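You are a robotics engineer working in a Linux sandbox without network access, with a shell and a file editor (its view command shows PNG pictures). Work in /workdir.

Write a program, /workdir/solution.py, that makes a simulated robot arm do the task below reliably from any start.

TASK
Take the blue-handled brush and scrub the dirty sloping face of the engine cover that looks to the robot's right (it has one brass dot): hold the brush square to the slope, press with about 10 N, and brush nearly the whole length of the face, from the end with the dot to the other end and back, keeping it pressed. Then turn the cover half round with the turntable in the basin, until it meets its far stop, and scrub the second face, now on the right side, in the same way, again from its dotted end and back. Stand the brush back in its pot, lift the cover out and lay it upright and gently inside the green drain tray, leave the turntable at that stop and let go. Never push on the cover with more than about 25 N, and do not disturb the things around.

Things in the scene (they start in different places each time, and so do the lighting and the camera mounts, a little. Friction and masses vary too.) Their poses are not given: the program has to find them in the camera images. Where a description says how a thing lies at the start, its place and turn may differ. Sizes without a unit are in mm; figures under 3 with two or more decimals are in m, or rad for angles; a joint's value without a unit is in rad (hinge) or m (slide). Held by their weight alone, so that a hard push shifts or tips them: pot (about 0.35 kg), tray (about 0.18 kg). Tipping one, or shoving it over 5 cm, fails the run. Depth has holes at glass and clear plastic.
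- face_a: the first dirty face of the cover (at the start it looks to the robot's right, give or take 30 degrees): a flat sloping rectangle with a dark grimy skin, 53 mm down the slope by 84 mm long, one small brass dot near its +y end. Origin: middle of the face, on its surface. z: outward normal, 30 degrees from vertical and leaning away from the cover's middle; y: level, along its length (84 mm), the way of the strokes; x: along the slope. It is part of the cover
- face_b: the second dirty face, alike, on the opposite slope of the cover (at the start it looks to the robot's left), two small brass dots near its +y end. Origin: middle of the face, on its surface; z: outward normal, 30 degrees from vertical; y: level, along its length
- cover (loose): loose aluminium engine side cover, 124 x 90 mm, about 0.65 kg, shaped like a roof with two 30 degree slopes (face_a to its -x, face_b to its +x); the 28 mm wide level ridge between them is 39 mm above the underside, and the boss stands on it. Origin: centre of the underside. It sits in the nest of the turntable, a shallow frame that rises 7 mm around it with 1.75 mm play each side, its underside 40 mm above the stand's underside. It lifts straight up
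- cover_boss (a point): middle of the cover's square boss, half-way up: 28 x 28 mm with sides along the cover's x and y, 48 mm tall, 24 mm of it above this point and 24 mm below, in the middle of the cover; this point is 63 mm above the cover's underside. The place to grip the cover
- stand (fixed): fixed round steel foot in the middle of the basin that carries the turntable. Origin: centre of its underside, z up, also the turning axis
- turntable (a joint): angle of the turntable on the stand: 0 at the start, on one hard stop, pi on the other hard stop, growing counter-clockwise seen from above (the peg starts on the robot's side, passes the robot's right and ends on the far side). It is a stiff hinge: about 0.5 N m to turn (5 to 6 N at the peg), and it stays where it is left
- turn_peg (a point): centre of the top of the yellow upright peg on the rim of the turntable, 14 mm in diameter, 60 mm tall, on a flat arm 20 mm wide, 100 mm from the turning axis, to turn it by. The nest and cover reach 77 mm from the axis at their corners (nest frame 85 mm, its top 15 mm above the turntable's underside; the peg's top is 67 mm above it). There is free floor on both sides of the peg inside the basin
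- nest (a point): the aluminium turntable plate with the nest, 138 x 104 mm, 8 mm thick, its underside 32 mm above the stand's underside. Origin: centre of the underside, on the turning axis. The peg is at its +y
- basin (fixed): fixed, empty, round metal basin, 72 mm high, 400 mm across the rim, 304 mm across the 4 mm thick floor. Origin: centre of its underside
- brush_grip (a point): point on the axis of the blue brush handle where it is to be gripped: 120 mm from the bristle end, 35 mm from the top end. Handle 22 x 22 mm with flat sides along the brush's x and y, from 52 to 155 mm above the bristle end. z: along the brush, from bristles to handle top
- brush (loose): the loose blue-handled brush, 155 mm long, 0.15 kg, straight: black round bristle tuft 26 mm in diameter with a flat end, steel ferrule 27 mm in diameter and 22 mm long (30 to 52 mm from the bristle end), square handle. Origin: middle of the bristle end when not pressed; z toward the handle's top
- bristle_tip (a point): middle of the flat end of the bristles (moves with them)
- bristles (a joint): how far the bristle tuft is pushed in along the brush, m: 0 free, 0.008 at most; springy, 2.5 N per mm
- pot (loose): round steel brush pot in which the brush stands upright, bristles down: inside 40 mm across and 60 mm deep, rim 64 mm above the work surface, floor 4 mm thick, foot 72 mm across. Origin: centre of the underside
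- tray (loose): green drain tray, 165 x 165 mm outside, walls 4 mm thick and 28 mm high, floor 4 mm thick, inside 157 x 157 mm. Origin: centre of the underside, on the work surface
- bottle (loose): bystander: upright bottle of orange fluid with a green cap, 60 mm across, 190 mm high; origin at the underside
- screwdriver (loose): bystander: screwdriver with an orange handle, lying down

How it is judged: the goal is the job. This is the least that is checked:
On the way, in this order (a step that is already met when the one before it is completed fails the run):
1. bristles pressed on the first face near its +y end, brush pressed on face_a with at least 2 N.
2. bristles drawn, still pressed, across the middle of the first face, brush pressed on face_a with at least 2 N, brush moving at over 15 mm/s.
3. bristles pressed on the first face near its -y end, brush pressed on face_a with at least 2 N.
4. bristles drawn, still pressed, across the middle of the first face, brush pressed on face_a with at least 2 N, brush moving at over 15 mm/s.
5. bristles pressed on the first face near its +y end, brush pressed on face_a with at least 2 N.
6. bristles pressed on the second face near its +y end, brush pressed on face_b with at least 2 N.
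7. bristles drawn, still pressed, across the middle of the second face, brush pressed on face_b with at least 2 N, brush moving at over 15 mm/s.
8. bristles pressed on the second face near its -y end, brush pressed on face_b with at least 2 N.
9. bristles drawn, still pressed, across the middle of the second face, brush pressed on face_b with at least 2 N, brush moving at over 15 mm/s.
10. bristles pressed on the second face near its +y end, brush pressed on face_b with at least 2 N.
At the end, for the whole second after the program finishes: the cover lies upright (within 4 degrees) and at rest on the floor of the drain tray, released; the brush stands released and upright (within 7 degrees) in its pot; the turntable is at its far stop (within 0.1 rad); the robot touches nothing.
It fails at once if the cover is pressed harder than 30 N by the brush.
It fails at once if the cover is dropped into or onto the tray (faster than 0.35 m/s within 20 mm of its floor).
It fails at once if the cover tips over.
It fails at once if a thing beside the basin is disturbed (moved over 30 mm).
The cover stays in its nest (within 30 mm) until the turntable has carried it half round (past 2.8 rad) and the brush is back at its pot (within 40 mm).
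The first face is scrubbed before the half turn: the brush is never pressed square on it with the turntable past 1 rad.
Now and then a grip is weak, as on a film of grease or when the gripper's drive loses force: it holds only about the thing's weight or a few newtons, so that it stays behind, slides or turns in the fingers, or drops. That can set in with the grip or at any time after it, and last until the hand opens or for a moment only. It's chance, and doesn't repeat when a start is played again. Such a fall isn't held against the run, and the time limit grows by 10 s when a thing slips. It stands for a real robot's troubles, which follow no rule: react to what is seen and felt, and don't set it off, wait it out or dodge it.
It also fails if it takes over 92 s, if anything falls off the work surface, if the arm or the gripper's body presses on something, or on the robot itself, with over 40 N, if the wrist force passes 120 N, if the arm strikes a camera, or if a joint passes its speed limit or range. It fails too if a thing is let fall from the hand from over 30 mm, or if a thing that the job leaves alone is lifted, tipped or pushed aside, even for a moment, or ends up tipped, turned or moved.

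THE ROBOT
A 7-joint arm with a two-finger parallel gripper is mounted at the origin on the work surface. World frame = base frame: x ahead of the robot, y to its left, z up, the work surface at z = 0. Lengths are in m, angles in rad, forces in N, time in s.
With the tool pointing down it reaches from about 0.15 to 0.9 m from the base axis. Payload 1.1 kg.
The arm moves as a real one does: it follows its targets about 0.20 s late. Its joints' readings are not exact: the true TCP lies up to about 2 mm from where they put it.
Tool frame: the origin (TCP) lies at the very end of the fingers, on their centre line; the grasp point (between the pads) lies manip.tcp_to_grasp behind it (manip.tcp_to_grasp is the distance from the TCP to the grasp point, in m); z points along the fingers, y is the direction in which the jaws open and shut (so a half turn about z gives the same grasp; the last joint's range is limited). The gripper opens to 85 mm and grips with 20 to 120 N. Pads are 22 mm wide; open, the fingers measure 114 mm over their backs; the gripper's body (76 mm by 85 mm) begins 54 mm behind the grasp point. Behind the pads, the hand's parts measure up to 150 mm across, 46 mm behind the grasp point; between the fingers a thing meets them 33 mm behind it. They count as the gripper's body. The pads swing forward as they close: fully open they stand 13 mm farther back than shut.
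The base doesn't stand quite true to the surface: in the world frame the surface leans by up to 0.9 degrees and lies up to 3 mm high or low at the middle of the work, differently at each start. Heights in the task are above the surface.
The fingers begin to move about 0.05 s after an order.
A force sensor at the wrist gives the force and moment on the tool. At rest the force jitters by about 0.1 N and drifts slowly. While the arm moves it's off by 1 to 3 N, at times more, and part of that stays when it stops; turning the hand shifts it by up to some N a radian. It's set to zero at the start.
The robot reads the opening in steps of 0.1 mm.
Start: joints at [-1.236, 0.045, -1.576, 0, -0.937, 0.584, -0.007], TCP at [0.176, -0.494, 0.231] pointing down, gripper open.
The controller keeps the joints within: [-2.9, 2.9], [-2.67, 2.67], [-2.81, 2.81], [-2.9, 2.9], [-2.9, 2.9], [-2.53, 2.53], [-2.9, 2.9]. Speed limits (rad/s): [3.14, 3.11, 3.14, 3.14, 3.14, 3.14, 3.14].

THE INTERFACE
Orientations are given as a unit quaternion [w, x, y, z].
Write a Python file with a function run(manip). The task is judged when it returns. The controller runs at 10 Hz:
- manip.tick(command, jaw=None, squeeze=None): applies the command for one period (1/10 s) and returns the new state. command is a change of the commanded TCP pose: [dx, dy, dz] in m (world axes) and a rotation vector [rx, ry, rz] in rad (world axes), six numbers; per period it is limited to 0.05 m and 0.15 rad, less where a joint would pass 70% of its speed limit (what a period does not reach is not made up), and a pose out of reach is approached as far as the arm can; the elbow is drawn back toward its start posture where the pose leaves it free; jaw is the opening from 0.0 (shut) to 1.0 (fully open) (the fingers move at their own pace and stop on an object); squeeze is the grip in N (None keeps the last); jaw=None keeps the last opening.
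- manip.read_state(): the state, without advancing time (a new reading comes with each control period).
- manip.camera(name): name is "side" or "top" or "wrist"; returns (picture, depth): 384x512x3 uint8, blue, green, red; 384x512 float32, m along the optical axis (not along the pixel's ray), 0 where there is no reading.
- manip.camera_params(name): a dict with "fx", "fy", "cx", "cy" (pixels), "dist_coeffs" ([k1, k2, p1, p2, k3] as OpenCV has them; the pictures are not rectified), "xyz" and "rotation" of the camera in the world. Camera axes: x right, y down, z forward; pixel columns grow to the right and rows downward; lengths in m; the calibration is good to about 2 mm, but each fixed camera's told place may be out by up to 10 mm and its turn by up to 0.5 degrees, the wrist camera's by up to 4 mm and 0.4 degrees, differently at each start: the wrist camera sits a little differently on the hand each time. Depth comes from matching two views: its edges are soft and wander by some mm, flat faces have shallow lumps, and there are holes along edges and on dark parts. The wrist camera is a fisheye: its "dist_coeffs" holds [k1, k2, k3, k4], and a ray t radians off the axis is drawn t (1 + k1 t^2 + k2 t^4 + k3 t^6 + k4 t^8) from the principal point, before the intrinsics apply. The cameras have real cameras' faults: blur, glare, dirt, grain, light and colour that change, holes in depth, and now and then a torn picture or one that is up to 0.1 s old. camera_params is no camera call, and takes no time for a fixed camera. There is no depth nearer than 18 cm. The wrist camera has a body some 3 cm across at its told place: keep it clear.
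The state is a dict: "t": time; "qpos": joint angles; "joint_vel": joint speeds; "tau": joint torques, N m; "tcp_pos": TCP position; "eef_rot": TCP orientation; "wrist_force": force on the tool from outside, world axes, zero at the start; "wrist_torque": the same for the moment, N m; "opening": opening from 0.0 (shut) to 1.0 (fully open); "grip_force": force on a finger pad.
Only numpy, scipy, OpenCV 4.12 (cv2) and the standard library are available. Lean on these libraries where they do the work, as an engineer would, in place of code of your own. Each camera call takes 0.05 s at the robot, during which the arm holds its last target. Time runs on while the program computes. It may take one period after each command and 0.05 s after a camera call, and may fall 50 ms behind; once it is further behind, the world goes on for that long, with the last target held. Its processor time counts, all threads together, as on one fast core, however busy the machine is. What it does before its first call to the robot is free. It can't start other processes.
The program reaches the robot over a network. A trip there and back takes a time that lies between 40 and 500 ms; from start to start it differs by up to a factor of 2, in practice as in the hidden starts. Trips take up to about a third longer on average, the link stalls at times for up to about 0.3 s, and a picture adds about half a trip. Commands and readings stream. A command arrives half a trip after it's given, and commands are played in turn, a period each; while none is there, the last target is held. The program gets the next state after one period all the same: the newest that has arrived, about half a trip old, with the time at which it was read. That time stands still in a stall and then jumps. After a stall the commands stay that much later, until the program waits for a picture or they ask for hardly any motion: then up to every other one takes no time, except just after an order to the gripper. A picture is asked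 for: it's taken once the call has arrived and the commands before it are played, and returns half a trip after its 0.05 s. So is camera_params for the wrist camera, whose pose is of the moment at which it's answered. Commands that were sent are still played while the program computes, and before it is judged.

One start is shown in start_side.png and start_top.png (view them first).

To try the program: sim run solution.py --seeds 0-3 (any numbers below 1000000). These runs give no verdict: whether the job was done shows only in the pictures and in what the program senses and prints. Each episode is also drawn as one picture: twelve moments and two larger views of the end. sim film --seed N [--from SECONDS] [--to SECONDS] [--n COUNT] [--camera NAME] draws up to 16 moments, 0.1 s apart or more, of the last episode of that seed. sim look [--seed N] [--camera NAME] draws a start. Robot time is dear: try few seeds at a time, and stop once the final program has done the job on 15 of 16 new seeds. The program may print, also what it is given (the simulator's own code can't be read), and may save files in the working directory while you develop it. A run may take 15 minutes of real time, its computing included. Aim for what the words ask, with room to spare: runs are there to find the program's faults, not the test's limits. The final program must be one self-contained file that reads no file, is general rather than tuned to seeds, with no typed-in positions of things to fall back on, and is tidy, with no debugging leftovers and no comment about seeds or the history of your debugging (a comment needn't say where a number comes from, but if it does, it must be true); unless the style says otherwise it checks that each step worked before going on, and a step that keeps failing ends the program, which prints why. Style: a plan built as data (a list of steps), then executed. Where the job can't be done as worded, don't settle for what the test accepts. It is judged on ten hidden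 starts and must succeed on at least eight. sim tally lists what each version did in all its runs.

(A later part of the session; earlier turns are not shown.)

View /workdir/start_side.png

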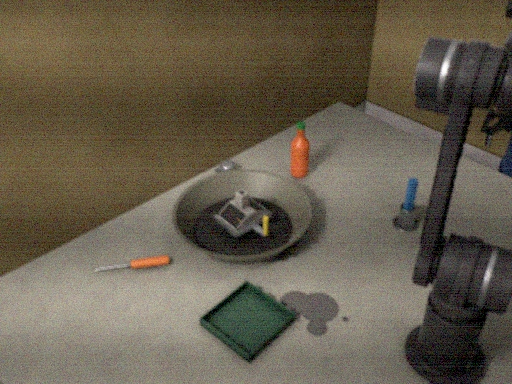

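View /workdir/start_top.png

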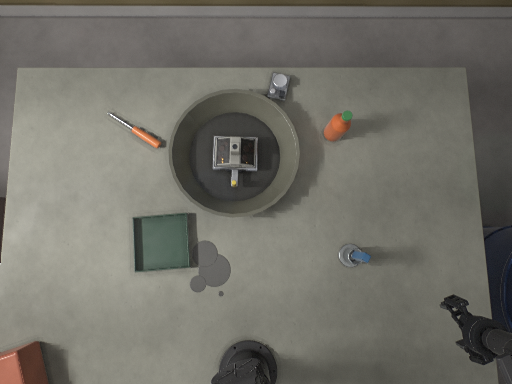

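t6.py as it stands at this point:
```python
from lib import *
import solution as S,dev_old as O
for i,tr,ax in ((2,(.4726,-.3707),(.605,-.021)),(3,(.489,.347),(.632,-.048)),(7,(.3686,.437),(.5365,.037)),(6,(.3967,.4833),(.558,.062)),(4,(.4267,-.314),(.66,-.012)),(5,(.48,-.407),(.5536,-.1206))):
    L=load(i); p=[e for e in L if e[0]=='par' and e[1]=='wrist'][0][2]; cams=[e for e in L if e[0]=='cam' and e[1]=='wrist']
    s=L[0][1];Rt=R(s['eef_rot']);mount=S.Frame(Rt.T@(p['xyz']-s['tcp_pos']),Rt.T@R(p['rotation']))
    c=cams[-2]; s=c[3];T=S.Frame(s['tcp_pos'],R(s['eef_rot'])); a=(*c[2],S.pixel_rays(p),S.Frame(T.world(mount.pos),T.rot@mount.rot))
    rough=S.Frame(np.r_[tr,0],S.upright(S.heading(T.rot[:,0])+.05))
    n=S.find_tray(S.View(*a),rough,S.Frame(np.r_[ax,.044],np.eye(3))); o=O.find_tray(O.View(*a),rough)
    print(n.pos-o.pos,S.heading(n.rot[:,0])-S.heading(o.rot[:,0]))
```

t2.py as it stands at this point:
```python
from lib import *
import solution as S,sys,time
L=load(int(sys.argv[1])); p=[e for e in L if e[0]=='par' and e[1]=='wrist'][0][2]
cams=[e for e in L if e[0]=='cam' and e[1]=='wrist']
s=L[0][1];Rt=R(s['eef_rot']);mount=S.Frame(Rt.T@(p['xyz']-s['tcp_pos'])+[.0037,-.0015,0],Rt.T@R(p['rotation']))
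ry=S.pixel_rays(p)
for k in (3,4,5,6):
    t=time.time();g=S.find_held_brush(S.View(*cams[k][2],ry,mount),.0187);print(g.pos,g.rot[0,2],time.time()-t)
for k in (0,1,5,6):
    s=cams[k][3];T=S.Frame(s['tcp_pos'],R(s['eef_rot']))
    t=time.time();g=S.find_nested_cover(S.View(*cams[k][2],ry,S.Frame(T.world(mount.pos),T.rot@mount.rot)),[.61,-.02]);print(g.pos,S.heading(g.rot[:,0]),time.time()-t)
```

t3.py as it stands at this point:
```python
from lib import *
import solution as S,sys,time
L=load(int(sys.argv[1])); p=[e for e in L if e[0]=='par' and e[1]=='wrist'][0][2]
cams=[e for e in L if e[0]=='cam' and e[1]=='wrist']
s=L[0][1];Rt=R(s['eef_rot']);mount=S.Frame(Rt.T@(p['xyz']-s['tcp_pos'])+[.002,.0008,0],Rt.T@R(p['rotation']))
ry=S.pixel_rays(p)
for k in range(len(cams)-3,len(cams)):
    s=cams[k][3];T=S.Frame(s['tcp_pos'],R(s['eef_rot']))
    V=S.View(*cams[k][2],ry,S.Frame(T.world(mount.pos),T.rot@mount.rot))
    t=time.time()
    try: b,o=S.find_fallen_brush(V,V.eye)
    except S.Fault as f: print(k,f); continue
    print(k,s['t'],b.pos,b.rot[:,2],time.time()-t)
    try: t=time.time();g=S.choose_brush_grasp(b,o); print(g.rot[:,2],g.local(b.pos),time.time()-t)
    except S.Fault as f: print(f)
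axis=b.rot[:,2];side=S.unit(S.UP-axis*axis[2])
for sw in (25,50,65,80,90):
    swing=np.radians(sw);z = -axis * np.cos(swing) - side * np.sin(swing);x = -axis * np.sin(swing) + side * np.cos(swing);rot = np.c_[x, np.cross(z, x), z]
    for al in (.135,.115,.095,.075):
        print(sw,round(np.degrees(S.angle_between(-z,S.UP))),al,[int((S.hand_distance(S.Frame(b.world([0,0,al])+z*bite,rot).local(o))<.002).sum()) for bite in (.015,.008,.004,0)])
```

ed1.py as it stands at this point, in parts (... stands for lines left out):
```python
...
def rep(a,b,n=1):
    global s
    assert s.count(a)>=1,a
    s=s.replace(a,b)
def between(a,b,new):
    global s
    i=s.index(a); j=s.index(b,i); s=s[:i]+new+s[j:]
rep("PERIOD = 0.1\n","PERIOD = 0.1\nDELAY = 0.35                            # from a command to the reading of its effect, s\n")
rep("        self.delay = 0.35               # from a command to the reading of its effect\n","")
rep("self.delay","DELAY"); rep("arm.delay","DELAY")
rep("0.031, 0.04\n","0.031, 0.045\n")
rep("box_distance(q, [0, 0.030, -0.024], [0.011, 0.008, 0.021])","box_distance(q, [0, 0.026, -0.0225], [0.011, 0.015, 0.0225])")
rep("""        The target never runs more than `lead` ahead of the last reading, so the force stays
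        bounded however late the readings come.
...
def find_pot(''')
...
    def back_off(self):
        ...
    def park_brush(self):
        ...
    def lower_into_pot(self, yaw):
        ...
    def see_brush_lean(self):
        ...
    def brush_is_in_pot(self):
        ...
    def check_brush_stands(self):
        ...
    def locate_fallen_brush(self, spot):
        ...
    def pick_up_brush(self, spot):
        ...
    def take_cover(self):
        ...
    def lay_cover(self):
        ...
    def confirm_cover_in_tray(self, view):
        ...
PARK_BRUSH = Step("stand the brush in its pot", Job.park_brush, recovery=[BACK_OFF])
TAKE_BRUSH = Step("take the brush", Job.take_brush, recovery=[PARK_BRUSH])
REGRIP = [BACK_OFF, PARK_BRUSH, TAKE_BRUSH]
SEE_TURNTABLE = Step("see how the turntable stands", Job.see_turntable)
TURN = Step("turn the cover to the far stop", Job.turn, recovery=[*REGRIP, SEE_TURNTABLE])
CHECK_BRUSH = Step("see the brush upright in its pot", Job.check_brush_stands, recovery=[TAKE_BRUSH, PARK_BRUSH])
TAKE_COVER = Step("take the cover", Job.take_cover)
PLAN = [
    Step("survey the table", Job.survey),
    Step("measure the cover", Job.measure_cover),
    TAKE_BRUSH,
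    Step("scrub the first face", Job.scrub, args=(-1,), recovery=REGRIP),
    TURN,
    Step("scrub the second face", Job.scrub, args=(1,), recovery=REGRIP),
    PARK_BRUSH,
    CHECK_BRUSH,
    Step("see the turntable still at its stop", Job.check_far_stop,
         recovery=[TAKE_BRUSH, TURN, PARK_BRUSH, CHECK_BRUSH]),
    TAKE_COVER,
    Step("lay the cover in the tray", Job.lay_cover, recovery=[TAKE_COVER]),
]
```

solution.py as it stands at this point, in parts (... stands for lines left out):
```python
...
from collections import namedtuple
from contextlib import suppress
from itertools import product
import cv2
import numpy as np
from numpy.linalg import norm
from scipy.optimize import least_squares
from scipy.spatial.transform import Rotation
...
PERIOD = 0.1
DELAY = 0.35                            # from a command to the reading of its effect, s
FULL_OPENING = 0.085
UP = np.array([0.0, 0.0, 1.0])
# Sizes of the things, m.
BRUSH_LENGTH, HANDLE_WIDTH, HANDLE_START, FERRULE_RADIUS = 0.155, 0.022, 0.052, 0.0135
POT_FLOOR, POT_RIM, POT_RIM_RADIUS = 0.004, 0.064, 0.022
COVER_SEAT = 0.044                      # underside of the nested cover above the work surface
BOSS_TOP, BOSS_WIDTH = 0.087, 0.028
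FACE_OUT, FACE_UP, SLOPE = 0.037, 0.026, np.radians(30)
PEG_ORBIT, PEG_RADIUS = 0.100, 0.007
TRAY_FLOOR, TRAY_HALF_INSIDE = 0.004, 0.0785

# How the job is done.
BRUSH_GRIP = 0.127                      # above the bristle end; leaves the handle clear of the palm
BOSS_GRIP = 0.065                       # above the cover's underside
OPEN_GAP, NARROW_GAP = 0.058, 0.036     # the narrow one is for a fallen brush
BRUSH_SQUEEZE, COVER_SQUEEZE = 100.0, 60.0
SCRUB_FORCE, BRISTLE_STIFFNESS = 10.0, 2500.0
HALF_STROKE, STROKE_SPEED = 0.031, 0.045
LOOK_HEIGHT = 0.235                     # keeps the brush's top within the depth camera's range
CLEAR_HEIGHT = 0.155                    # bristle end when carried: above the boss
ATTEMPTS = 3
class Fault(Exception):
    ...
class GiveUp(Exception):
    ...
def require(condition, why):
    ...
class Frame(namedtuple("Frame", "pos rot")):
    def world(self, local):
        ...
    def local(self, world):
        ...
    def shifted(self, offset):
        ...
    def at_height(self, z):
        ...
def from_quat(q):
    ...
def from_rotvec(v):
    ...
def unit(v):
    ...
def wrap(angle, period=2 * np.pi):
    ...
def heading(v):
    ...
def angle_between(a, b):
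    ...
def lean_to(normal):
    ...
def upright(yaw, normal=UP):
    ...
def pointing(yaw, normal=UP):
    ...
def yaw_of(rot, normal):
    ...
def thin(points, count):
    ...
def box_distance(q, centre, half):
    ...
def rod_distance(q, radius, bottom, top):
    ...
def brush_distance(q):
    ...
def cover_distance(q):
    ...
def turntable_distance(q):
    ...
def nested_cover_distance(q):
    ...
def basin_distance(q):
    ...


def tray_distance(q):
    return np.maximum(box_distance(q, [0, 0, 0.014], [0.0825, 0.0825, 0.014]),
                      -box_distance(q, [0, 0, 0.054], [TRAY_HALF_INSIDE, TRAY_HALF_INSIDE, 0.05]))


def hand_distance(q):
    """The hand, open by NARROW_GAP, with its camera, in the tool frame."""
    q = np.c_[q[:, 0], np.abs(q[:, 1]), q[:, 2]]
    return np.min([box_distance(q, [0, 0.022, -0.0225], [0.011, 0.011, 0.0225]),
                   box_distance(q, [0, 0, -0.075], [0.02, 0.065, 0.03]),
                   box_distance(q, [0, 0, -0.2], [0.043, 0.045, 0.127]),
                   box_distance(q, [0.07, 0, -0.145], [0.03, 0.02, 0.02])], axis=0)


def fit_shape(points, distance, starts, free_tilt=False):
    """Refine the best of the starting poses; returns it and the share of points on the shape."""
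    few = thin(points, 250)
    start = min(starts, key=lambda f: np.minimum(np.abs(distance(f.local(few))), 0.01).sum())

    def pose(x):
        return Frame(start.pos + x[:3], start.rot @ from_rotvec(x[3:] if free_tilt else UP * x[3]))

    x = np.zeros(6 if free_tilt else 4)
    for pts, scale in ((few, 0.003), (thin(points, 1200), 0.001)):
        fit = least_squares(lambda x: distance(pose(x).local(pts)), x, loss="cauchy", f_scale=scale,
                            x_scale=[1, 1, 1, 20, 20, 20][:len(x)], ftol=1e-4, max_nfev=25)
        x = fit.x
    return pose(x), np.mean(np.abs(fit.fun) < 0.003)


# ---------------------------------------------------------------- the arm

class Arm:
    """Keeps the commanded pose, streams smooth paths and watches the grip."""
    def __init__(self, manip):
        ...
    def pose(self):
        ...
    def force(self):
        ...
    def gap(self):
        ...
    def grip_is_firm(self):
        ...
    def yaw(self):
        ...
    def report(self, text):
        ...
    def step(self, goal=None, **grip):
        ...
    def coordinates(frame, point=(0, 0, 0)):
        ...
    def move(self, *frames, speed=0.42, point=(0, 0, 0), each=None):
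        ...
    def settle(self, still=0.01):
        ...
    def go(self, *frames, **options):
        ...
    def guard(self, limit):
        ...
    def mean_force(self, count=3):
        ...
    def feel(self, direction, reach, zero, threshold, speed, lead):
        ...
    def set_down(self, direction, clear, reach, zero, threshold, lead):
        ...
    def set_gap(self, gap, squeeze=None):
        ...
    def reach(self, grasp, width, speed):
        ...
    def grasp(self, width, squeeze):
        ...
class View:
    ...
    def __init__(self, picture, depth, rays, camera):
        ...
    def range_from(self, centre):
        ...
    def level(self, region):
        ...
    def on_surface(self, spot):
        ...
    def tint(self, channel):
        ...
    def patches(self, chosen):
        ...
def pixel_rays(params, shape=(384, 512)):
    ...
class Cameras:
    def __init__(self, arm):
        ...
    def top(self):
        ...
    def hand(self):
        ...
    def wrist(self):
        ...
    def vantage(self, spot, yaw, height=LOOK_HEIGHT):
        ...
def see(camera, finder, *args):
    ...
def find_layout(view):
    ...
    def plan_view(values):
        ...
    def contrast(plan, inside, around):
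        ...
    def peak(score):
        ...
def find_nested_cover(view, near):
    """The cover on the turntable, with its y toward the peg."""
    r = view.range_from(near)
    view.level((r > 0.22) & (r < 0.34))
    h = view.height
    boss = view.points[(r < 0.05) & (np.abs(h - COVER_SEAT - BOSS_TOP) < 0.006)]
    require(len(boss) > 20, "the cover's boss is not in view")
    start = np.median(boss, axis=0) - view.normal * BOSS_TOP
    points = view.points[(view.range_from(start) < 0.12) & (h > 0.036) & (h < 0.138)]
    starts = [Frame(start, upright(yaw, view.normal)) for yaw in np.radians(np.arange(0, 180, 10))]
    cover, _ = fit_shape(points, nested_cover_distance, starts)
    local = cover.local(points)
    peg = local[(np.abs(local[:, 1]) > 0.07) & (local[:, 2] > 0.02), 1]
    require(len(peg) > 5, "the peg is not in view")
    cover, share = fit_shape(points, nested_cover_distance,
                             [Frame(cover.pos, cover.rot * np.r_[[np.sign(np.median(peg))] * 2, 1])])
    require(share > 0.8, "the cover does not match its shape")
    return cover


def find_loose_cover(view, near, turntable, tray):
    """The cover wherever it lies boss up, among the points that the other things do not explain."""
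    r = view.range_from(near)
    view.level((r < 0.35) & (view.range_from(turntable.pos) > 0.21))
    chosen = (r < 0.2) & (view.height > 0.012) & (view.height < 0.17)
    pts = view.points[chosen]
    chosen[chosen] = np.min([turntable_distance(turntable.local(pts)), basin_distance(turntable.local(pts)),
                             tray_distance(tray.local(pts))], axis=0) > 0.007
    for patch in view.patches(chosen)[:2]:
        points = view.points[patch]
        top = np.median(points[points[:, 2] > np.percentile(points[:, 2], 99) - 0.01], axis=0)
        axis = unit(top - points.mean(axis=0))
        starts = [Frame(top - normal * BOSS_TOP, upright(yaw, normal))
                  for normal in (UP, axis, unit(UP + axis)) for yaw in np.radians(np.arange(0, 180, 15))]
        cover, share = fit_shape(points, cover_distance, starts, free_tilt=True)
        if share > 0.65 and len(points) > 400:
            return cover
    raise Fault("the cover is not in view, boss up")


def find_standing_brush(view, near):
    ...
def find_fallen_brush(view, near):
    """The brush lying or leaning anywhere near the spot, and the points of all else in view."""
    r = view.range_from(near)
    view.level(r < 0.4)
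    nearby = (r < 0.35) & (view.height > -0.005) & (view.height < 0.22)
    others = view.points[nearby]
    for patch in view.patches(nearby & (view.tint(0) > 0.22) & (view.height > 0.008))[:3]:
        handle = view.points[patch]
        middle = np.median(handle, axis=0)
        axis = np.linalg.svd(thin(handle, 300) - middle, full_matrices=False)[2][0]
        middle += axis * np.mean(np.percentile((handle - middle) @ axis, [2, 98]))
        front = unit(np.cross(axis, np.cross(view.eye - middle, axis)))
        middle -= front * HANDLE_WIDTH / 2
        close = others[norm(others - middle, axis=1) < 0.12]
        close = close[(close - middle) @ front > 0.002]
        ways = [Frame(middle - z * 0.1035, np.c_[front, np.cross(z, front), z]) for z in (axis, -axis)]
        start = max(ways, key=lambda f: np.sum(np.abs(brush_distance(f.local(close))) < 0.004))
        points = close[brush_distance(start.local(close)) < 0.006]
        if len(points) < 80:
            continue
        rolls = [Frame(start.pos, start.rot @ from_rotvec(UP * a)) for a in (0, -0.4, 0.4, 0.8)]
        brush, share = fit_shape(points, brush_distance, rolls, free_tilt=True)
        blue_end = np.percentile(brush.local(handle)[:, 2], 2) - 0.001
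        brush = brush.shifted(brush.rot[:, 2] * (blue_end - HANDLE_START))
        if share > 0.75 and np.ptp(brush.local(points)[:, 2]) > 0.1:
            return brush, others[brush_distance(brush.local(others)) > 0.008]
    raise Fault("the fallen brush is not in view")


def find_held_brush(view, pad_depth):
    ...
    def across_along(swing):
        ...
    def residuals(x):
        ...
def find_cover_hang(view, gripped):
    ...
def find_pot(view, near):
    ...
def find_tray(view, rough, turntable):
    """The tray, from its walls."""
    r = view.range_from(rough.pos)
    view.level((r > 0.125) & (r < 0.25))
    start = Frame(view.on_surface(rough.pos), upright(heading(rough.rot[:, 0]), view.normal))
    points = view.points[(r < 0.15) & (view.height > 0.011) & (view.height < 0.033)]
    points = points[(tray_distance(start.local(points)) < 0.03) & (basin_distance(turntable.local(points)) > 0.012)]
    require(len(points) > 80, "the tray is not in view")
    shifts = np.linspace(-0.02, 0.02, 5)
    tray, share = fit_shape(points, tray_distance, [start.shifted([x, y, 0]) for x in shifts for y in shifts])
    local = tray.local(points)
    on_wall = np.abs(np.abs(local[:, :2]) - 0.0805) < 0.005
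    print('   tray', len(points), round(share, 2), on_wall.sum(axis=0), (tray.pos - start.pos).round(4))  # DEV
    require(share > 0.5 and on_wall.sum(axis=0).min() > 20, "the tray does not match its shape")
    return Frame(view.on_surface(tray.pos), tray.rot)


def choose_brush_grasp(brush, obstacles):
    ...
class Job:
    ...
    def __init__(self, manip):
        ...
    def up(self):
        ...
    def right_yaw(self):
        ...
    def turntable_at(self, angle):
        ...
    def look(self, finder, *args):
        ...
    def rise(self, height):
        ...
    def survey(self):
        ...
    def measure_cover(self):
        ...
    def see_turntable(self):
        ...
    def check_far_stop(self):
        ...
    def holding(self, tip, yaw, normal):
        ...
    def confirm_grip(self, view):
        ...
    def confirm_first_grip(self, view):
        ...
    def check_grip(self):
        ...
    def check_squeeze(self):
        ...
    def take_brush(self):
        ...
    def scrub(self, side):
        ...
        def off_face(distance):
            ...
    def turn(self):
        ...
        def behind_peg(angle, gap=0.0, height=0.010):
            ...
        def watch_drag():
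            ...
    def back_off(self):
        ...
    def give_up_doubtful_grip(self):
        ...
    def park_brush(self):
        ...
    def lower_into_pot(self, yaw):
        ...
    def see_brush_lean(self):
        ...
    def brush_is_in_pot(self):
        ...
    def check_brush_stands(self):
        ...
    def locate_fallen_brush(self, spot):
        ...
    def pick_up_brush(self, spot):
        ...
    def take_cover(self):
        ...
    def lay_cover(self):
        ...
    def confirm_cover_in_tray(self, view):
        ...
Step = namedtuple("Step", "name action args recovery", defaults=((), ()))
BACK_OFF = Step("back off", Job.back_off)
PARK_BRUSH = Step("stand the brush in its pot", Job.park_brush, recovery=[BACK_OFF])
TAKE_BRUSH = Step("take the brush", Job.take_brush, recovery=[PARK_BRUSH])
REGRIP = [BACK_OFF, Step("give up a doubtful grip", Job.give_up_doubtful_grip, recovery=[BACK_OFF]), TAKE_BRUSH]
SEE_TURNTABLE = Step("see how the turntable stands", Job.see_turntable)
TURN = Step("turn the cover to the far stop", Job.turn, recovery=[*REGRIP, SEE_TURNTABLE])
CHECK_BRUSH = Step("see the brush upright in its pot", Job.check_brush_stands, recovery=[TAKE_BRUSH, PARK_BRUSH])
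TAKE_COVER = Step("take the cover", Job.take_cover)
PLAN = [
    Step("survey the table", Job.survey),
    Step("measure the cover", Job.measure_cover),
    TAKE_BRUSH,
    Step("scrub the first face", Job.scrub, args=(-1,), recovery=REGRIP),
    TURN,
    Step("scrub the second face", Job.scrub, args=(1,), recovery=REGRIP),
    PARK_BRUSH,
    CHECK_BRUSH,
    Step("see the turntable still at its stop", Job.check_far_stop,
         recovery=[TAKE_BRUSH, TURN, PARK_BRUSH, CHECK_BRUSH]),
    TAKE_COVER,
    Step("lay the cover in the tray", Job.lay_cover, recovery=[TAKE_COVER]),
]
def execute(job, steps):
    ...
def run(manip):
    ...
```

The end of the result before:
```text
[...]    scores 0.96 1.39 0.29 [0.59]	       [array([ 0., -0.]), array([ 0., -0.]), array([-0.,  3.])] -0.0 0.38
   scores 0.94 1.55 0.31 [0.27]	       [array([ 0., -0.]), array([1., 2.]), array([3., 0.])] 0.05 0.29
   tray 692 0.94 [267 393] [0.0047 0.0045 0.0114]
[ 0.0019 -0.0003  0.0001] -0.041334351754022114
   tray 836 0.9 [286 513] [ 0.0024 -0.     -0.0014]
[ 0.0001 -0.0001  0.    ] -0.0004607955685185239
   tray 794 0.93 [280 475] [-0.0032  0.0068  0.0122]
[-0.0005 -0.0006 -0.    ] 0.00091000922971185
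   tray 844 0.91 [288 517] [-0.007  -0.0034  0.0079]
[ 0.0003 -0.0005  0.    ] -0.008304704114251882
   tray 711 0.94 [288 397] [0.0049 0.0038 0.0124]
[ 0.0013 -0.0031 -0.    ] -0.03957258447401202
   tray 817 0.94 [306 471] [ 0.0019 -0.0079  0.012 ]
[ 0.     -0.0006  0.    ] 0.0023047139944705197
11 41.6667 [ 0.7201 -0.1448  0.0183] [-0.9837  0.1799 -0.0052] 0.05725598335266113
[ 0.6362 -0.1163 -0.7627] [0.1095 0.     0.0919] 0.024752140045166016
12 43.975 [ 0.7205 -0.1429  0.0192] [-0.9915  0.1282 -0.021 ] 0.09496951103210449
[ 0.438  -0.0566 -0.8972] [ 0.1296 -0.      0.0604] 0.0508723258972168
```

```bash
cd /workdir; cat > ed9.py <<'E'
exec(open('ed1.py').read().split('rep("PERIOD')[0])
rep("def hand_distance(",'''def tray_outline_distance(q):
    """To the middle of the walls, seen from above."""
    return np.abs(q[:, :2]).max(axis=1) - TRAY_HALF_WALL


def hand_distance(''')
rep("TRAY_FLOOR, TRAY_HALF_INSIDE = 0.004, 0.0785","TRAY_FLOOR, TRAY_HALF_INSIDE, TRAY_HALF_WALL = 0.004, 0.0785, 0.0805")
rep("- 0.0805\n","- TRAY_HALF_WALL\n"); rep("- 0.0805)","- TRAY_HALF_WALL)")
rep("fit_shape(points, tray_distance,","fit_shape(points, tray_outline_distance,")
rep("(tray_distance(start.local(points)) < 0.03) & (basin_distance(turntable.local(points)) > 0.012)]","(np.abs(tray_outline_distance(start.local(points))) < 0.03)\n                    & (basin_distance(turntable.local(points)) > 0.012)]")
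rep("share > 0.5 and on_wall","share > 0.4 and on_wall")
rep("""    local = tray.local(points)
    on_wall = np.abs(np.abs(local[:, :2])""","""    on_wall = np.abs(np.abs(tray.local(points)[:, :2])""")
open('solution.py','w').write(s)
E
python3 ed9.py; python3 t6.py
```

```text
   tray 664 0.8 [266 394] [ 0.0038  0.0093 -0.1959]
[0.0009 0.0045 0.0002] -0.034444873495541595
   tray 806 0.8 [275 507] [-0.043   0.0161 -2.9995]
[-0.0452  0.016   0.0008] 0.007974826848925476
   tray 772 0.84 [278 476] [-0.0289 -0.0106  1.9995]
[-0.0262 -0.018  -0.0005] -0.0007202749073595971
   tray 824 0.83 [279 517] [-0.0062 -0.0022  0.0188]
[0.0012 0.0007 0.    ] -0.006823374054666376
   tray 685 0.72 [284 388] [0.0034 0.0045 0.065 ]
[-0.0002 -0.0024 -0.    ] -0.03539429500960001
   tray 793 0.8 [310 481] [ 0.0039 -0.0123  0.5496]
[ 0.002 -0.005 -0.   ] 0.005838602522961089
```

```bash
cd /workdir; cat > ed10.py <<'E'
exec(open('ed1.py').read().split('rep("PERIOD')[0])
rep("def fit_shape(points, distance, starts, free_tilt=False):\n",'''# What a fit may change: shifts along, then turns about, the shape's own axes.
SLIDING, STANDING, FREE = [0, 1, 5], [0, 1, 2, 5], [0, 1, 2, 3, 4, 5]


def fit_shape(points, distance, starts, freedoms):
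''')
between("    def pose(x):","        x = fit.x\n    return pose",'''    def pose(x):
        change = np.zeros(6)
        change[freedoms] = x
        return Frame(start.world(change[:3]), start.rot @ from_rotvec(change[3:]))

    x = np.zeros(len(freedoms))
    for pts, scale in ((few, 0.003), (thin(points, 1200), 0.001)):
        fit = least_squares(lambda x: distance(pose(x).local(pts)) / scale, x, loss="cauchy",
                            x_scale=np.repeat([0.01, 0.2], 3)[freedoms], ftol=1e-4, max_nfev=25)
''')
rep("np.mean(np.abs(fit.fun) < 0.003)","np.mean(np.abs(fit.fun) * scale < 0.003)")
rep("free_tilt=True","FREE")
rep("nested_cover_distance, starts)","nested_cover_distance, starts, STANDING)")
between("    cover, share = fit_shape(points, nested_cover_distance,\n","    require(share > 0.8",'''    if np.median(peg) < 0:
        cover = Frame(cover.pos, cover.rot * [-1, -1, 1])
    cover, share = fit_shape(points, nested_cover_distance, [cover], STANDING)
''')
rep("""    shifts = np.linspace(-0.02, 0.02, 5)
    tray, share = fit_shape(points, tray_outline_distance, [start.shifted([x, y, 0]) for x in shifts for y in shifts])
""","""    starts = [start.shifted([x, y, 0]) for x, y in product(np.linspace(-0.02, 0.02, 5), repeat=2)]
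    tray, share = fit_shape(points, tray_outline_distance, starts, SLIDING)
""")
open('solution.py','w').write(s)
E
python3 ed10.py; python3 t6.py;  python3 t2.py 1;python3 t3.py 12 | head -4; sed -i 's/+.05))/-.05))/' t6.py; python3 t6.py
```

```text
   tray 664 0.8 [266 394] [0.0035 0.0059 0.0001]
[0.0006 0.0011 0.0001] -0.03437740342301021
   tray 806 0.8 [275 507] [ 0.002   0.0009 -0.    ]
[-0.0002  0.0008  0.    ] 0.007974816276992591
   tray 772 0.84 [278 476] [-0.0027  0.008  -0.0001]
[ 0.0001  0.0006 -0.    ] -0.0007202744887302437
   tray 824 0.83 [279 517] [-0.0064 -0.0022 -0.0001]
[0.0009 0.0008 0.    ] -0.00682337497892882
   tray 685 0.72 [284 388] [0.0035 0.0058 0.0001]
[-0.0001 -0.0011  0.    ] -0.03539429168972963
   tray 793 0.8 [310 481] [ 0.0006 -0.0063  0.    ]
[-0.0012  0.001   0.    ] 0.005838587390130767
[0.0003 0.     0.1087] -0.008940002105101806 0.02165699005126953
[0.0016 0.     0.1197] 0.0067330071965525685 0.017083168029785156
[0.0006 0.     0.1084] -0.005252439580972411 0.019137144088745117
[0.0005 0.     0.1084] -0.009113584424867515 0.021194934844970703
[ 0.6041 -0.021   0.0435] 1.1782259582398433 0.09795713424682617
[ 0.6041 -0.021   0.0443] 1.1828245434333138 0.09261512756347656
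[ 0.6067 -0.0197  0.0437] 1.1914765996618537 0.12151861190795898
[ 0.6041 -0.0228  0.0437] -2.043377903036287 0.10918474197387695
11 41.6667 [ 0.7201 -0.1448  0.0183] [-0.9837  0.1799 -0.0052] 0.08401083946228027
[ 0.6362 -0.1163 -0.7627] [0.1095 0.     0.0919] 0.030448198318481445
12 43.975 [ 0.7205 -0.1429  0.0192] [-0.9915  0.1282 -0.021 ] 0.12389302253723145
[ 0.438  -0.0566 -0.8972] [ 0.1296 -0.      0.0604] 0.049288034439086914
   tray 664 0.8 [266 394] [ 0.0035  0.0059 -0.0001]
[ 0.0018 -0.0033  0.0001] -0.010159360493534164
   tray 805 0.8 [275 506] [ 0.002   0.0009 -0.    ]
[-0.0002  0.0008  0.    ] 0.007942922257208274
   tray 771 0.84 [278 476] [-0.0027  0.008  -0.0001]
[-0.0002  0.0005 -0.    ] 0.00282837759185095
   tray 824 0.83 [279 517] [-0.0064 -0.0022 -0.0001]
[0.001  0.0007 0.    ] -0.006348216117772365
   tray 684 0.72 [284 386] [0.0035 0.0058 0.0001]
[-0.0021 -0.0024  0.    ] -0.001491341216191211
   tray 793 0.8 [310 482] [ 0.0006 -0.0063  0.    ]
[-0.0012  0.001   0.    ] 0.005791315196868485
```

```bash
cd /workdir; sed -i '/# DEV/d' solution.py; python3 -m pyflakes solution.py 2>&1 | head; awk 'length>120' solution.py; sed -n '/^class Job/,$p' solution.py
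```

```bash
cd /workdir; sim run solution.py --seeds 200-203 | grep -v "done: \(survey\|measure\|see\)"
```

```text
class Job:
    """What is known of the scene, and the actions that the plan is made of."""

    def __init__(self, manip):
        self.arm = Arm(manip)
        self.cameras = Cameras(self.arm)
        self.pad_depth = manip.tcp_to_grasp
        self.basin = self.pot = self.tray = None
        self.turntable = None           # frame of the nested cover at the first stop
        self.cover = None
        self.turned = 0.0
        self.grip = None                # bristle end in the tool frame, z away from the handle
        self.force_dipped = False       # the pad force, not a movement of the brush, stopped the work
        self.cover_gripped = False      # once it has been, it need not sit in its nest

    @property
    def up(self):
        return self.turntable.rot[:, 2]

    @property
    def right_yaw(self):
        """Heading of the side of the cover that looks to the robot's right."""
        return heading(-self.turntable.rot[:, 0])

    def turntable_at(self, angle):
        return Frame(self.turntable.pos, self.turntable.rot @ from_rotvec(UP * angle))

    def look(self, finder, *args):
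        return see(self.cameras.wrist, finder, *args)

    def rise(self, height):
        self.arm.move(self.arm.target.at_height(max(height, self.arm.target.pos[2])), speed=0.25)

    # -- measuring

    def survey(self):
        self.basin, self.pot, tray, yaw = see(self.cameras.top, find_layout)
        self.tray = Frame(np.r_[tray, 0], upright(yaw))

    def measure_cover(self):
        """See the cover with two turns of the hand; the disagreement is the wrist camera's offset."""
        covers, turns = [], []
        for yaw in (-1.3, 0.4):
            self.arm.go(self.cameras.vantage(self.basin, yaw))
            covers.append(self.look(find_nested_cover, self.basin))
            turns.append(self.arm.pose.rot[:, :2])
        offset = np.linalg.solve((turns[1] - turns[0])[:2], (covers[0].pos - covers[1].pos)[:2])
        require(norm(offset) < 0.01 and norm(covers[0].rot - covers[1].rot) < 0.06, "two views of the cover disagree")
        self.cameras.mount.pos[:2] += offset
        self.cover = self.turntable = Frame(np.mean([c.pos + t @ offset for c, t in zip(covers, turns)], axis=0),
                                            Rotation.from_matrix([c.rot for c in covers]).mean().as_matrix())
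        top_camera_error = self.turntable.pos[:2] - self.basin
        self.pot = self.pot + top_camera_error
        self.tray = self.tray.shifted(np.r_[top_camera_error, 0])

    def see_turntable(self):
        height = CLEAR_HEIGHT + self.grip.pos[2] if self.arm.held_gap else 0.205
        self.arm.go(self.cameras.vantage(self.turntable.pos, self.right_yaw, height))
        cover = self.look(find_nested_cover, self.turntable.pos)
        self.turned = wrap(heading(self.turntable.rot.T @ cover.rot[:, 0]) - np.pi / 2) + np.pi / 2
        self.cover = Frame(cover.pos, self.turntable_at(self.turned).rot)

    def check_far_stop(self):
        self.see_turntable()
        self.arm.report(f"the turntable stands at {self.turned:.2f} rad")
        require(self.turned > np.pi - 0.06, "the turntable is not at its far stop")

    # -- holding the brush

    def holding(self, tip, yaw, normal):
        """Tool pose that puts the bristle end at `tip`, with the brush along `normal`."""
        rot = pointing(yaw, normal) @ self.grip.rot.T
        return Frame(tip - rot @ self.grip.pos, rot)

    def confirm_grip(self, view):
        seen = find_held_brush(view, self.pad_depth)
        moved = self.grip.local(seen.pos)
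        require(abs(moved[0]) < 0.005 and abs(moved[2]) < 0.009, "the brush has moved in the fingers")

    def confirm_first_grip(self, view):
        """The camera tells the swing well, but the length is better known from the grasp itself."""
        seen = find_held_brush(view, self.pad_depth)
        slide = seen.pos[2] + self.pad_depth - BRUSH_GRIP
        require(abs(slide) < 0.009, "the brush slid in the fingers")
        return seen.shifted(-seen.rot[:, 2] * slide)

    def check_grip(self):
        self.check_squeeze()
        see(self.cameras.hand, self.confirm_grip)

    def check_squeeze(self):
        self.force_dipped = not self.arm.grip_is_firm
        require(not self.force_dipped, "the grip has lost its force")

    def take_brush(self):
        arm = self.arm
        if arm.held_gap:
            return
        arm.step(jaw=OPEN_GAP / FULL_OPENING)
        arm.go(self.cameras.vantage(self.pot, -0.4))
        top, yaw = self.look(find_standing_brush, self.pot)
        grasp = Frame(top - self.up * (BRUSH_LENGTH - BRUSH_GRIP + self.pad_depth),
                      pointing(wrap(yaw + 0.4, np.pi / 2) - 0.4, self.up))
        self.pot = top - self.up * BRUSH_LENGTH
        arm.move(grasp.shifted(self.up * 0.085))
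        arm.reach(grasp, HANDLE_WIDTH, 0.15)
        try:
            arm.grasp(HANDLE_WIDTH, BRUSH_SQUEEZE)
            arm.move(grasp.shifted(self.up * 0.11), speed=0.17, each=self.check_squeeze)
            arm.settle(0.06)
            self.check_squeeze()
            self.grip = see(self.cameras.hand, self.confirm_first_grip)
        except Fault:
            if arm.held_gap:
                arm.set_down(-self.up, arm.target.pos[2] - grasp.pos[2] - 0.005, 0.008, arm.mean_force(), 2.5, 0.006)
            arm.set_gap(OPEN_GAP)
            self.rise(LOOK_HEIGHT)
            raise

    # -- working with the brush

    def scrub(self, side):
        """Brush the face on the cover's -x or +x side from its +y end to the other and back."""
        arm, point = self.arm, self.grip.pos
        along = self.cover.rot[:, 1]
        normal = self.cover.rot @ [side * np.sin(SLOPE), 0, np.cos(SLOPE)]
        start = self.cover.world([side * FACE_OUT, HALF_STROKE, FACE_UP])

        def off_face(distance):
            return self.holding(start + normal * distance, heading(normal), normal)

        arm.move(off_face(0.095), point=point, each=self.check_squeeze)
        self.check_grip()
        arm.go(off_face(0.008), speed=0.15, point=point, each=self.check_squeeze)
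        zero = arm.mean_force()
        require(arm.feel(-normal, 0.018, zero, 3.0, 0.012, 0.005), "the brush does not meet the face")
        touch = arm.target

        # The arm yields about 2 mm to the drag, so each stroke is ordered that much farther.
        far, home = 2 * HALF_STROKE + 0.002, -0.002
        count, pause = round((far - home) / STROKE_SPEED / PERIOD), round(DELAY / PERIOD)
        press = np.zeros(pause + 2)
        strokes = np.r_[np.linspace(0, far, count + 1)[1:], [far] * pause,
                        np.linspace(far, home, count + 1)[1:], [home] * pause]
        depth, forces, places = 0.0, [], []
        for i, travel in enumerate(np.r_[press, strokes]):
            # The joints stick at rest and press harder once they slide, so the start is lighter.
            wanted = SCRUB_FORCE * (0.75 if i < len(press) + 2 else 1)
            forces.append((arm.force - zero) @ normal)
            places.append((arm.pose.world(point) - self.cover.pos) @ along)
            self.check_squeeze()
            require(forces[-1] < 22, "the brush presses too hard")
            if arm.fresh:
                depth += 0.6 * PERIOD / DELAY * (wanted - forces[-1]) / BRISTLE_STIFFNESS
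            require(depth < 0.008, "the brush gives way instead of pressing")
            arm.step(touch.shifted(-normal * depth - along * travel))
        forces = forces[len(press):]
        arm.report(f"pressed with {min(forces):.0f} to {max(forces):.0f} N (mean {np.mean(forces):.1f}), bristles at "
                   f"{1e3 * places[0]:+.0f}, {1e3 * min(places):+.0f}, {1e3 * places[-1]:+.0f} mm along the face")
        require(min(forces) > 3.5, "the brush did not stay pressed")
        require(min(places[0], -min(places), places[-1]) > HALF_STROKE - 0.007, "the strokes fell short")
        arm.move(off_face(0.1), speed=0.25, point=point)
        self.check_grip()

    def turn(self):
        """Push the peg round with the side of the ferrule until the far stop is felt."""
        arm, point = self.arm, self.grip.pos

        def behind_peg(angle, gap=0.0, height=0.010):
            tip = self.turntable_at(angle).world([PEG_RADIUS + FERRULE_RADIUS + gap, PEG_ORBIT, height])
            # The hand turns along, so that the push is borne by a pad rather than by friction.
            return self.holding(tip, max(self.right_yaw - np.pi / 2 + angle, -2.2), self.up)

        clear = CLEAR_HEIGHT - COVER_SEAT
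        arm.move(behind_peg(self.turned, 0.012, clear), point=point)
        arm.move(behind_peg(self.turned, 0.012), speed=0.2, point=point, each=arm.guard(12))
        arm.settle(0.03)
        zero, drags = arm.force, []

        def watch_drag():
            self.check_squeeze()
            drags.append(norm(arm.force - zero))
            require(drags[-1] < 20, "the turntable is blocked")

        end = max(np.pi - 0.02, self.turned)
        arm.move(behind_peg(self.turned), speed=0.05, point=point)
        arm.move(*map(behind_peg, np.linspace(self.turned, end, 40)), speed=0.1, point=point, each=watch_drag)
        ahead = -self.turntable_at(np.pi).rot[:, 0]
        stopped = arm.feel(ahead, 0.014, zero, max(np.median(drags), 5.0) + 4.0, 0.012, 0.014)
        arm.move(behind_peg(np.pi, 0.008), behind_peg(np.pi, 0.012, clear), speed=0.2, point=point)
        self.check_far_stop()
        self.check_grip()
        require(stopped, "the far stop was not felt")

    # -- putting the brush away

    def back_off(self):
        """Take the load off the brush and lift it clear."""
        arm = self.arm
        arm.held_gap = None
        push = arm.force * [1, 1, 0]
        away = -arm.target.rot[:, 2] * 0.03 + unit(push) * min(norm(push), 8) * 0.0015
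        arm.move(arm.target.shifted(away), speed=0.15)
        self.rise(CLEAR_HEIGHT + 0.11)

    def give_up_doubtful_grip(self):
        """Put the brush down, unless only the pad force dipped, is back, and the brush has not moved."""
        if self.force_dipped:
            with suppress(Fault):
                self.check_grip()
                self.arm.held_gap = HANDLE_WIDTH
                return
        self.force_dipped = False
        self.park_brush()

    def park_brush(self):
        """Stand the brush in its pot, however it sits in the hand, or wherever it has fallen."""
        arm, yaw = self.arm, -0.8
        if abs(arm.gap - HANDLE_WIDTH) < 0.006:
            arm.held_gap = HANDLE_WIDTH
            self.rise(CLEAR_HEIGHT + 0.11)
            arm.go(self.cameras.vantage(self.pot, yaw, CLEAR_HEIGHT + 0.11))
            self.pot = self.look(find_pot, self.pot)
            try:
                self.confirm_grip(self.cameras.hand())
            except Fault:
                self.grip = see(self.cameras.hand, find_held_brush, self.pad_depth)
        else:
            spot = arm.target.world([0, 0, 0.08])
            arm.step(jaw=OPEN_GAP / FULL_OPENING)
            self.rise(LOOK_HEIGHT)
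            if norm(spot[:2] - self.pot[:2]) < 0.15 and self.brush_is_in_pot():
                return
            self.pick_up_brush(spot)
        swing = self.grip.rot[0, 2]
        if abs(swing) > 0.5:
            # The hand has to lean: let it lean away from the basin and toward the robot.
            yaw = wrap(np.copysign(2.2, self.pot[1]) + (np.pi if swing < 0 else 0))
            arm.go(self.holding(self.pot + self.up * 0.17, yaw, self.up))
        self.lower_into_pot(yaw)

    def lower_into_pot(self, yaw):
        arm, point, up = self.arm, self.grip.pos, self.up
        arm.move(self.holding(self.pot + up * (POT_RIM + 0.035), yaw, up), speed=0.3, point=point)
        for aside in (0.0, 0.006, -0.006):
            mouth = self.pot + up * (POT_RIM - POT_FLOOR) + pointing(yaw, up)[:, 0] * aside
            arm.go(self.holding(mouth + up * 0.008, yaw, up), speed=0.15, point=point)
            zero = arm.mean_force()
            if not arm.feel(-up, 0.013, zero, 3.5, 0.04, 0.01):
                break
        else:
            raise Fault("the brush does not go into the pot")
        arm.set_down(-up, (arm.target.world(point) - self.pot) @ up - 0.005, 0.012, zero, 2.0, 0.005)
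        arm.set_gap(OPEN_GAP)
        clear = arm.target.shifted(-arm.target.rot[:, 2] * 0.06)
        arm.move(clear, clear.at_height(0.21), speed=0.2)

    def see_brush_lean(self):
        self.arm.go(self.cameras.vantage(self.pot, np.clip(self.arm.yaw, -0.8, 0.0)))
        top, _ = self.look(find_standing_brush, self.pot)
        return norm(np.cross(top - self.pot, self.up))

    def brush_is_in_pot(self):
        try:
            return self.see_brush_lean() < 0.04
        except Fault:
            return False

    def check_brush_stands(self):
        require(self.see_brush_lean() < 0.012, "the brush leans in its pot")

    def locate_fallen_brush(self, spot):
        yaw = np.clip(self.arm.yaw, -1.5, 1.5)
        for place in (spot, self.turntable.pos, self.pot):
            self.arm.go(self.cameras.vantage(place, yaw))
            try:
                brush, obstacles = self.look(find_fallen_brush, place)
            except Fault:
                continue
            middle = brush.world([0, 0, BRUSH_LENGTH / 2])
            if norm(middle[:2] - place[:2]) < 0.08 or brush.rot[2, 2] > 0.9:
                return brush, obstacles
            self.arm.go(self.cameras.vantage(middle, yaw))
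            return self.look(find_fallen_brush, middle)
        raise Fault("the fallen brush is not in view")

    def pick_up_brush(self, spot):
        arm = self.arm
        brush, obstacles = self.locate_fallen_brush(spot)
        grasp = choose_brush_grasp(brush, obstacles)
        arm.step(jaw=NARROW_GAP / FULL_OPENING)
        before = grasp.shifted(-grasp.rot[:, 2] * 0.05)
        arm.move(before.at_height(max(before.pos[2], 0.19)), before, speed=0.3)
        arm.reach(grasp, HANDLE_WIDTH, 0.08)
        arm.grasp(HANDLE_WIDTH, BRUSH_SQUEEZE)
        tip, away = arm.pose.local(brush.pos), -brush.rot[:, 2] @ arm.pose.rot
        self.grip = Frame(tip * [1, 0, 1], from_rotvec([0, np.arctan2(away[0], away[2]), 0]))
        # Beside the turntable, the brush may lie partly under the nest: draw it outward first.
        outward = (brush.world([0, 0, BRUSH_LENGTH / 2]) - self.turntable.pos) * [1, 1, 0]
        if norm(outward) < 0.115:
            arm.go(grasp.shifted(unit(outward) * 0.028 + UP * 0.004), speed=0.06, each=arm.guard(15))
        arm.move(arm.target.shifted(UP * 0.035), speed=0.06, each=arm.guard(15))
        self.rise(0.25)

    # -- the cover

    def take_cover(self):
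        arm = self.arm
        if arm.held_gap:
            return
        arm.step(jaw=OPEN_GAP / FULL_OPENING)
        if self.cover_gripped:
            spot = arm.pose.pos
            self.rise(0.19)
            arm.go(self.cameras.vantage(spot, np.clip(arm.yaw, -2, 2), 0.215))
            try:
                self.cover = find_nested_cover(self.cameras.wrist(), self.turntable.pos)
            except Fault:
                self.cover = self.look(find_loose_cover, spot, self.turntable_at(self.turned), self.tray)
        normal = self.cover.rot[:, 2]
        require(angle_between(normal, UP) < 0.8, "the cover lies on its side")
        yaw = wrap(yaw_of(self.cover.rot, normal) + 0.7, np.pi) - 0.7
        hang = BOSS_GRIP - self.pad_depth
        grasp = Frame(self.cover.world([0, 0, hang]), pointing(yaw, normal))
        arm.move(grasp.shifted(normal * 0.075))
        arm.reach(grasp, BOSS_WIDTH, 0.13)
        empty = arm.mean_force()
        self.cover_gripped = True
        arm.grasp(BOSS_WIDTH, COVER_SQUEEZE)
        arm.move(grasp.shifted(self.up * 0.022), speed=0.06)
        arm.settle(0.03)
        weight = (empty - arm.mean_force(2)) @ self.up
        slide = find_cover_hang(self.cameras.hand(), hang) - hang
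        if weight > 4.5 and slide < 0.01 and arm.grip_is_firm:
            return
        if weight > 4.5:
            arm.set_down(-self.up, 0.0, 0.022 - slide, arm.force, 3.5, 0.004)
        arm.set_gap(OPEN_GAP)
        raise Fault("the cover does not come up with the hand")

    def lay_cover(self):
        arm = self.arm
        hang = BOSS_GRIP - self.pad_depth
        yaw = arm.yaw + wrap(heading(self.tray.rot[:, 0]) - arm.yaw, np.pi / 2)
        lifted = arm.target.at_height(self.turntable.pos[2] + 0.075 + hang)
        arm.move(lifted, Frame(lifted.pos, pointing(arm.yaw)), speed=0.2)
        # Stopping short of the tray lets the camera see it past the cover.
        short = Frame(self.tray.pos - pointing(yaw)[:, 0] * 0.03, pointing(yaw))
        arm.go(short.at_height(lifted.pos[2]), speed=0.33)
        self.tray = self.look(find_tray, self.tray, self.turntable)
        hang = find_cover_hang(self.cameras.hand(), hang)
        up = self.tray.rot[:, 2]
        rest = Frame(self.tray.pos + up * (TRAY_FLOOR + hang),
                     pointing(yaw + wrap(heading(self.tray.rot[:, 0]) - yaw, np.pi / 2), up))
        loaded = arm.force
        arm.move(rest.shifted(up * 0.07), speed=0.15)
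        arm.move(rest.shifted(up * 0.012), speed=0.1, each=arm.guard(6))
        touched = arm.set_down(-up, 0.0, 0.025, loaded, 3.5, 0.004)
        require(touched, "the cover does not meet the tray's floor")
        arm.set_gap(OPEN_GAP)
        arm.move(arm.target.at_height(0.11), speed=0.25)
        arm.go(self.cameras.vantage(self.tray.pos, yaw, 0.16))
        self.look(self.confirm_cover_in_tray)

    def confirm_cover_in_tray(self, view):
        cover = find_loose_cover(view, self.tray.pos, self.turntable_at(self.turned), self.tray)
        corners = self.tray.local(cover.world([[x, y, 0] for x in (-0.062, 0.062) for y in (-0.045, 0.045)]))
        require(np.abs(corners[:, :2]).max() < TRAY_HALF_INSIDE + 0.003 and corners[:, 2].max() < TRAY_FLOOR + 0.006,
                "the cover does not lie flat in the tray")


# ---------------------------------------------------------------- the plan

# A step raises Fault if its own check fails; its recovery steps are run before it is tried again.
Step = namedtuple("Step", "name action args recovery", defaults=((), ()))

BACK_OFF = Step("back off", Job.back_off)
PARK_BRUSH = Step("stand the brush in its pot", Job.park_brush, recovery=[BACK_OFF])
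TAKE_BRUSH = Step("take the brush", Job.take_brush, recovery=[PARK_BRUSH])
REGRIP = [BACK_OFF, Step("give up a doubtful grip", Job.give_up_doubtful_grip, recovery=[BACK_OFF]), TAKE_BRUSH]
SEE_TURNTABLE = Step("see how the turntable stands", Job.see_turntable)
TURN = Step("turn the cover to the far stop", Job.turn, recovery=[*REGRIP, SEE_TURNTABLE])
CHECK_BRUSH = Step("see the brush upright in its pot", Job.check_brush_stands, recovery=[TAKE_BRUSH, PARK_BRUSH])
TAKE_COVER = Step("take the cover", Job.take_cover)

PLAN = [
    Step("survey the table", Job.survey),
    Step("measure the cover", Job.measure_cover),
    TAKE_BRUSH,
    Step("scrub the first face", Job.scrub, args=(-1,), recovery=REGRIP),
    TURN,
    Step("scrub the second face", Job.scrub, args=(1,), recovery=REGRIP),
    PARK_BRUSH,
    CHECK_BRUSH,
    Step("see the turntable still at its stop", Job.check_far_stop,
         recovery=[TAKE_BRUSH, TURN, PARK_BRUSH, CHECK_BRUSH]),
    TAKE_COVER,
    Step("lay the cover in the tray", Job.lay_cover, recovery=[TAKE_COVER]),
]


def execute(job, steps):
    for step in steps:
        for attempt in range(1, ATTEMPTS + 1):
            try:
                step.action(job, *step.args)
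                break
            except Fault as fault:
                job.arm.report(f"failed to {step.name}: {fault}")
                if attempt == ATTEMPTS:
                    raise GiveUp(f"could not {step.name}: {fault}") from fault
            execute(job, step.recovery)
        job.arm.report(f"done: {step.name}")


def run(manip):
    try:
        execute(Job(manip), PLAN)
    except GiveUp as reason:
        print(f"stopped: {reason}")
```

```text
seed 200: ran (63.19 s, 0.17 s of it while the program computed)
  peaks (forces smoothed over 0.04 s; joint_speed as a share of its limit): {'wrist_N': 14.19, 'joint_speed': 0.58}
  printed:
     10.7 s  done: take the brush
     19.4 s  pressed with 9 to 14 N (mean 10.8), bristles at +31, -31, +26 mm along the face
     20.1 s  done: scrub the first face
     30.4 s  the turntable stands at 3.14 rad
     30.4 s  done: turn the cover to the far stop
     37.9 s  pressed with 9 to 12 N (mean 10.3), bristles at +31, -28, +29 mm along the face
     38.6 s  done: scrub the second face
     46.7 s  done: stand the brush in its pot
     49.6 s  the turntable stands at 3.13 rad
     53.6 s  done: take the cover
     61.9 s  done: lay the cover in the tray
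seed 201: ran (84.84 s, 0.11 s of it while the program computed)
  peaks (forces smoothed over 0.04 s; joint_speed as a share of its limit): {'wrist_N': 14.31, 'joint_speed': 0.55}
  printed:
     11.1 s  done: take the brush
     19.2 s  pressed with 9 to 13 N (mean 10.7), bristles at +31, -31, +23 mm along the face
     19.2 s  failed to scrub the first face: the strokes fell short
     20.3 s  done: back off
     28.1 s  done: give up a doubtful grip
     33.2 s  done: take the brush
     41.0 s  pressed with 10 to 14 N (mean 10.9), bristles at +31, -32, +25 mm along the face
     41.7 s  done: scrub the first face
     51.9 s  the turntable stands at 3.14 rad
     51.9 s  done: turn the cover to the far stop
     59.5 s  pressed with 7 to 13 N (mean 10.3), bristles at +31, -27, +27 mm along the face
     60.2 s  done: scrub the second face
     68.2 s  done: stand the brush in its pot
     71.7 s  the turntable stands at 3.14 rad
     75.7 s  done: take the cover
     83.5 s  done: lay the cover in the tray
seed 202: ran (63.56 s, 0.2 s of it while the program computed)
  peaks (forces smoothed over 0.04 s; joint_speed as a share of its limit): {'wrist_N': 13.28, 'joint_speed': 0.48}
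  printed:
     11.2 s  done: take the brush
     19.3 s  pressed with 8 to 13 N (mean 10.9), bristles at +31, -32, +25 mm along the face
     20.0 s  done: scrub the first face
     30.1 s  the turntable stands at 3.14 rad
     30.1 s  done: turn the cover to the far stop
     37.7 s  pressed with 6 to 12 N (mean 9.9), bristles at +31, -27, +29 mm along the face
     38.4 s  done: scrub the second face
     46.8 s  done: stand the brush in its pot
     49.8 s  the turntable stands at 3.14 rad
     53.7 s  done: take the cover
     62.2 s  done: lay the cover in the tray
seed 203: ran (64.48 s, 0.17 s of it while the program computed)
  peaks (forces smoothed over 0.04 s; joint_speed as a share of its limit): {'wrist_N': 12.77, 'joint_speed': 0.47}
  printed:
     11.4 s  done: take the brush
     19.6 s  pressed with 9 to 13 N (mean 11.0), bristles at +31, -32, +26 mm along the face
     20.4 s  done: scrub the first face
     30.9 s  the turntable stands at 3.16 rad
     30.9 s  done: turn the cover to the far stop
     38.4 s  pressed with 8 to 13 N (mean 10.3), bristles at +31, -31, +27 mm along the face
     39.1 s  done: scrub the second face
     47.3 s  done: stand the brush in its pot
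     50.9 s  the turntable stands at 3.14 rad
     54.9 s  done: take the cover
     63.1 s  done: lay the cover in the tray
seed 200 drawn, picture: /workdir/pics/film_92_200.png
seed 201 drawn, picture: /workdir/pics/film_92_201.png
seed 202 drawn, picture: /workdir/pics/film_92_202.png
seed 203 drawn, picture: /workdir/pics/film_92_203.png
4 run
```

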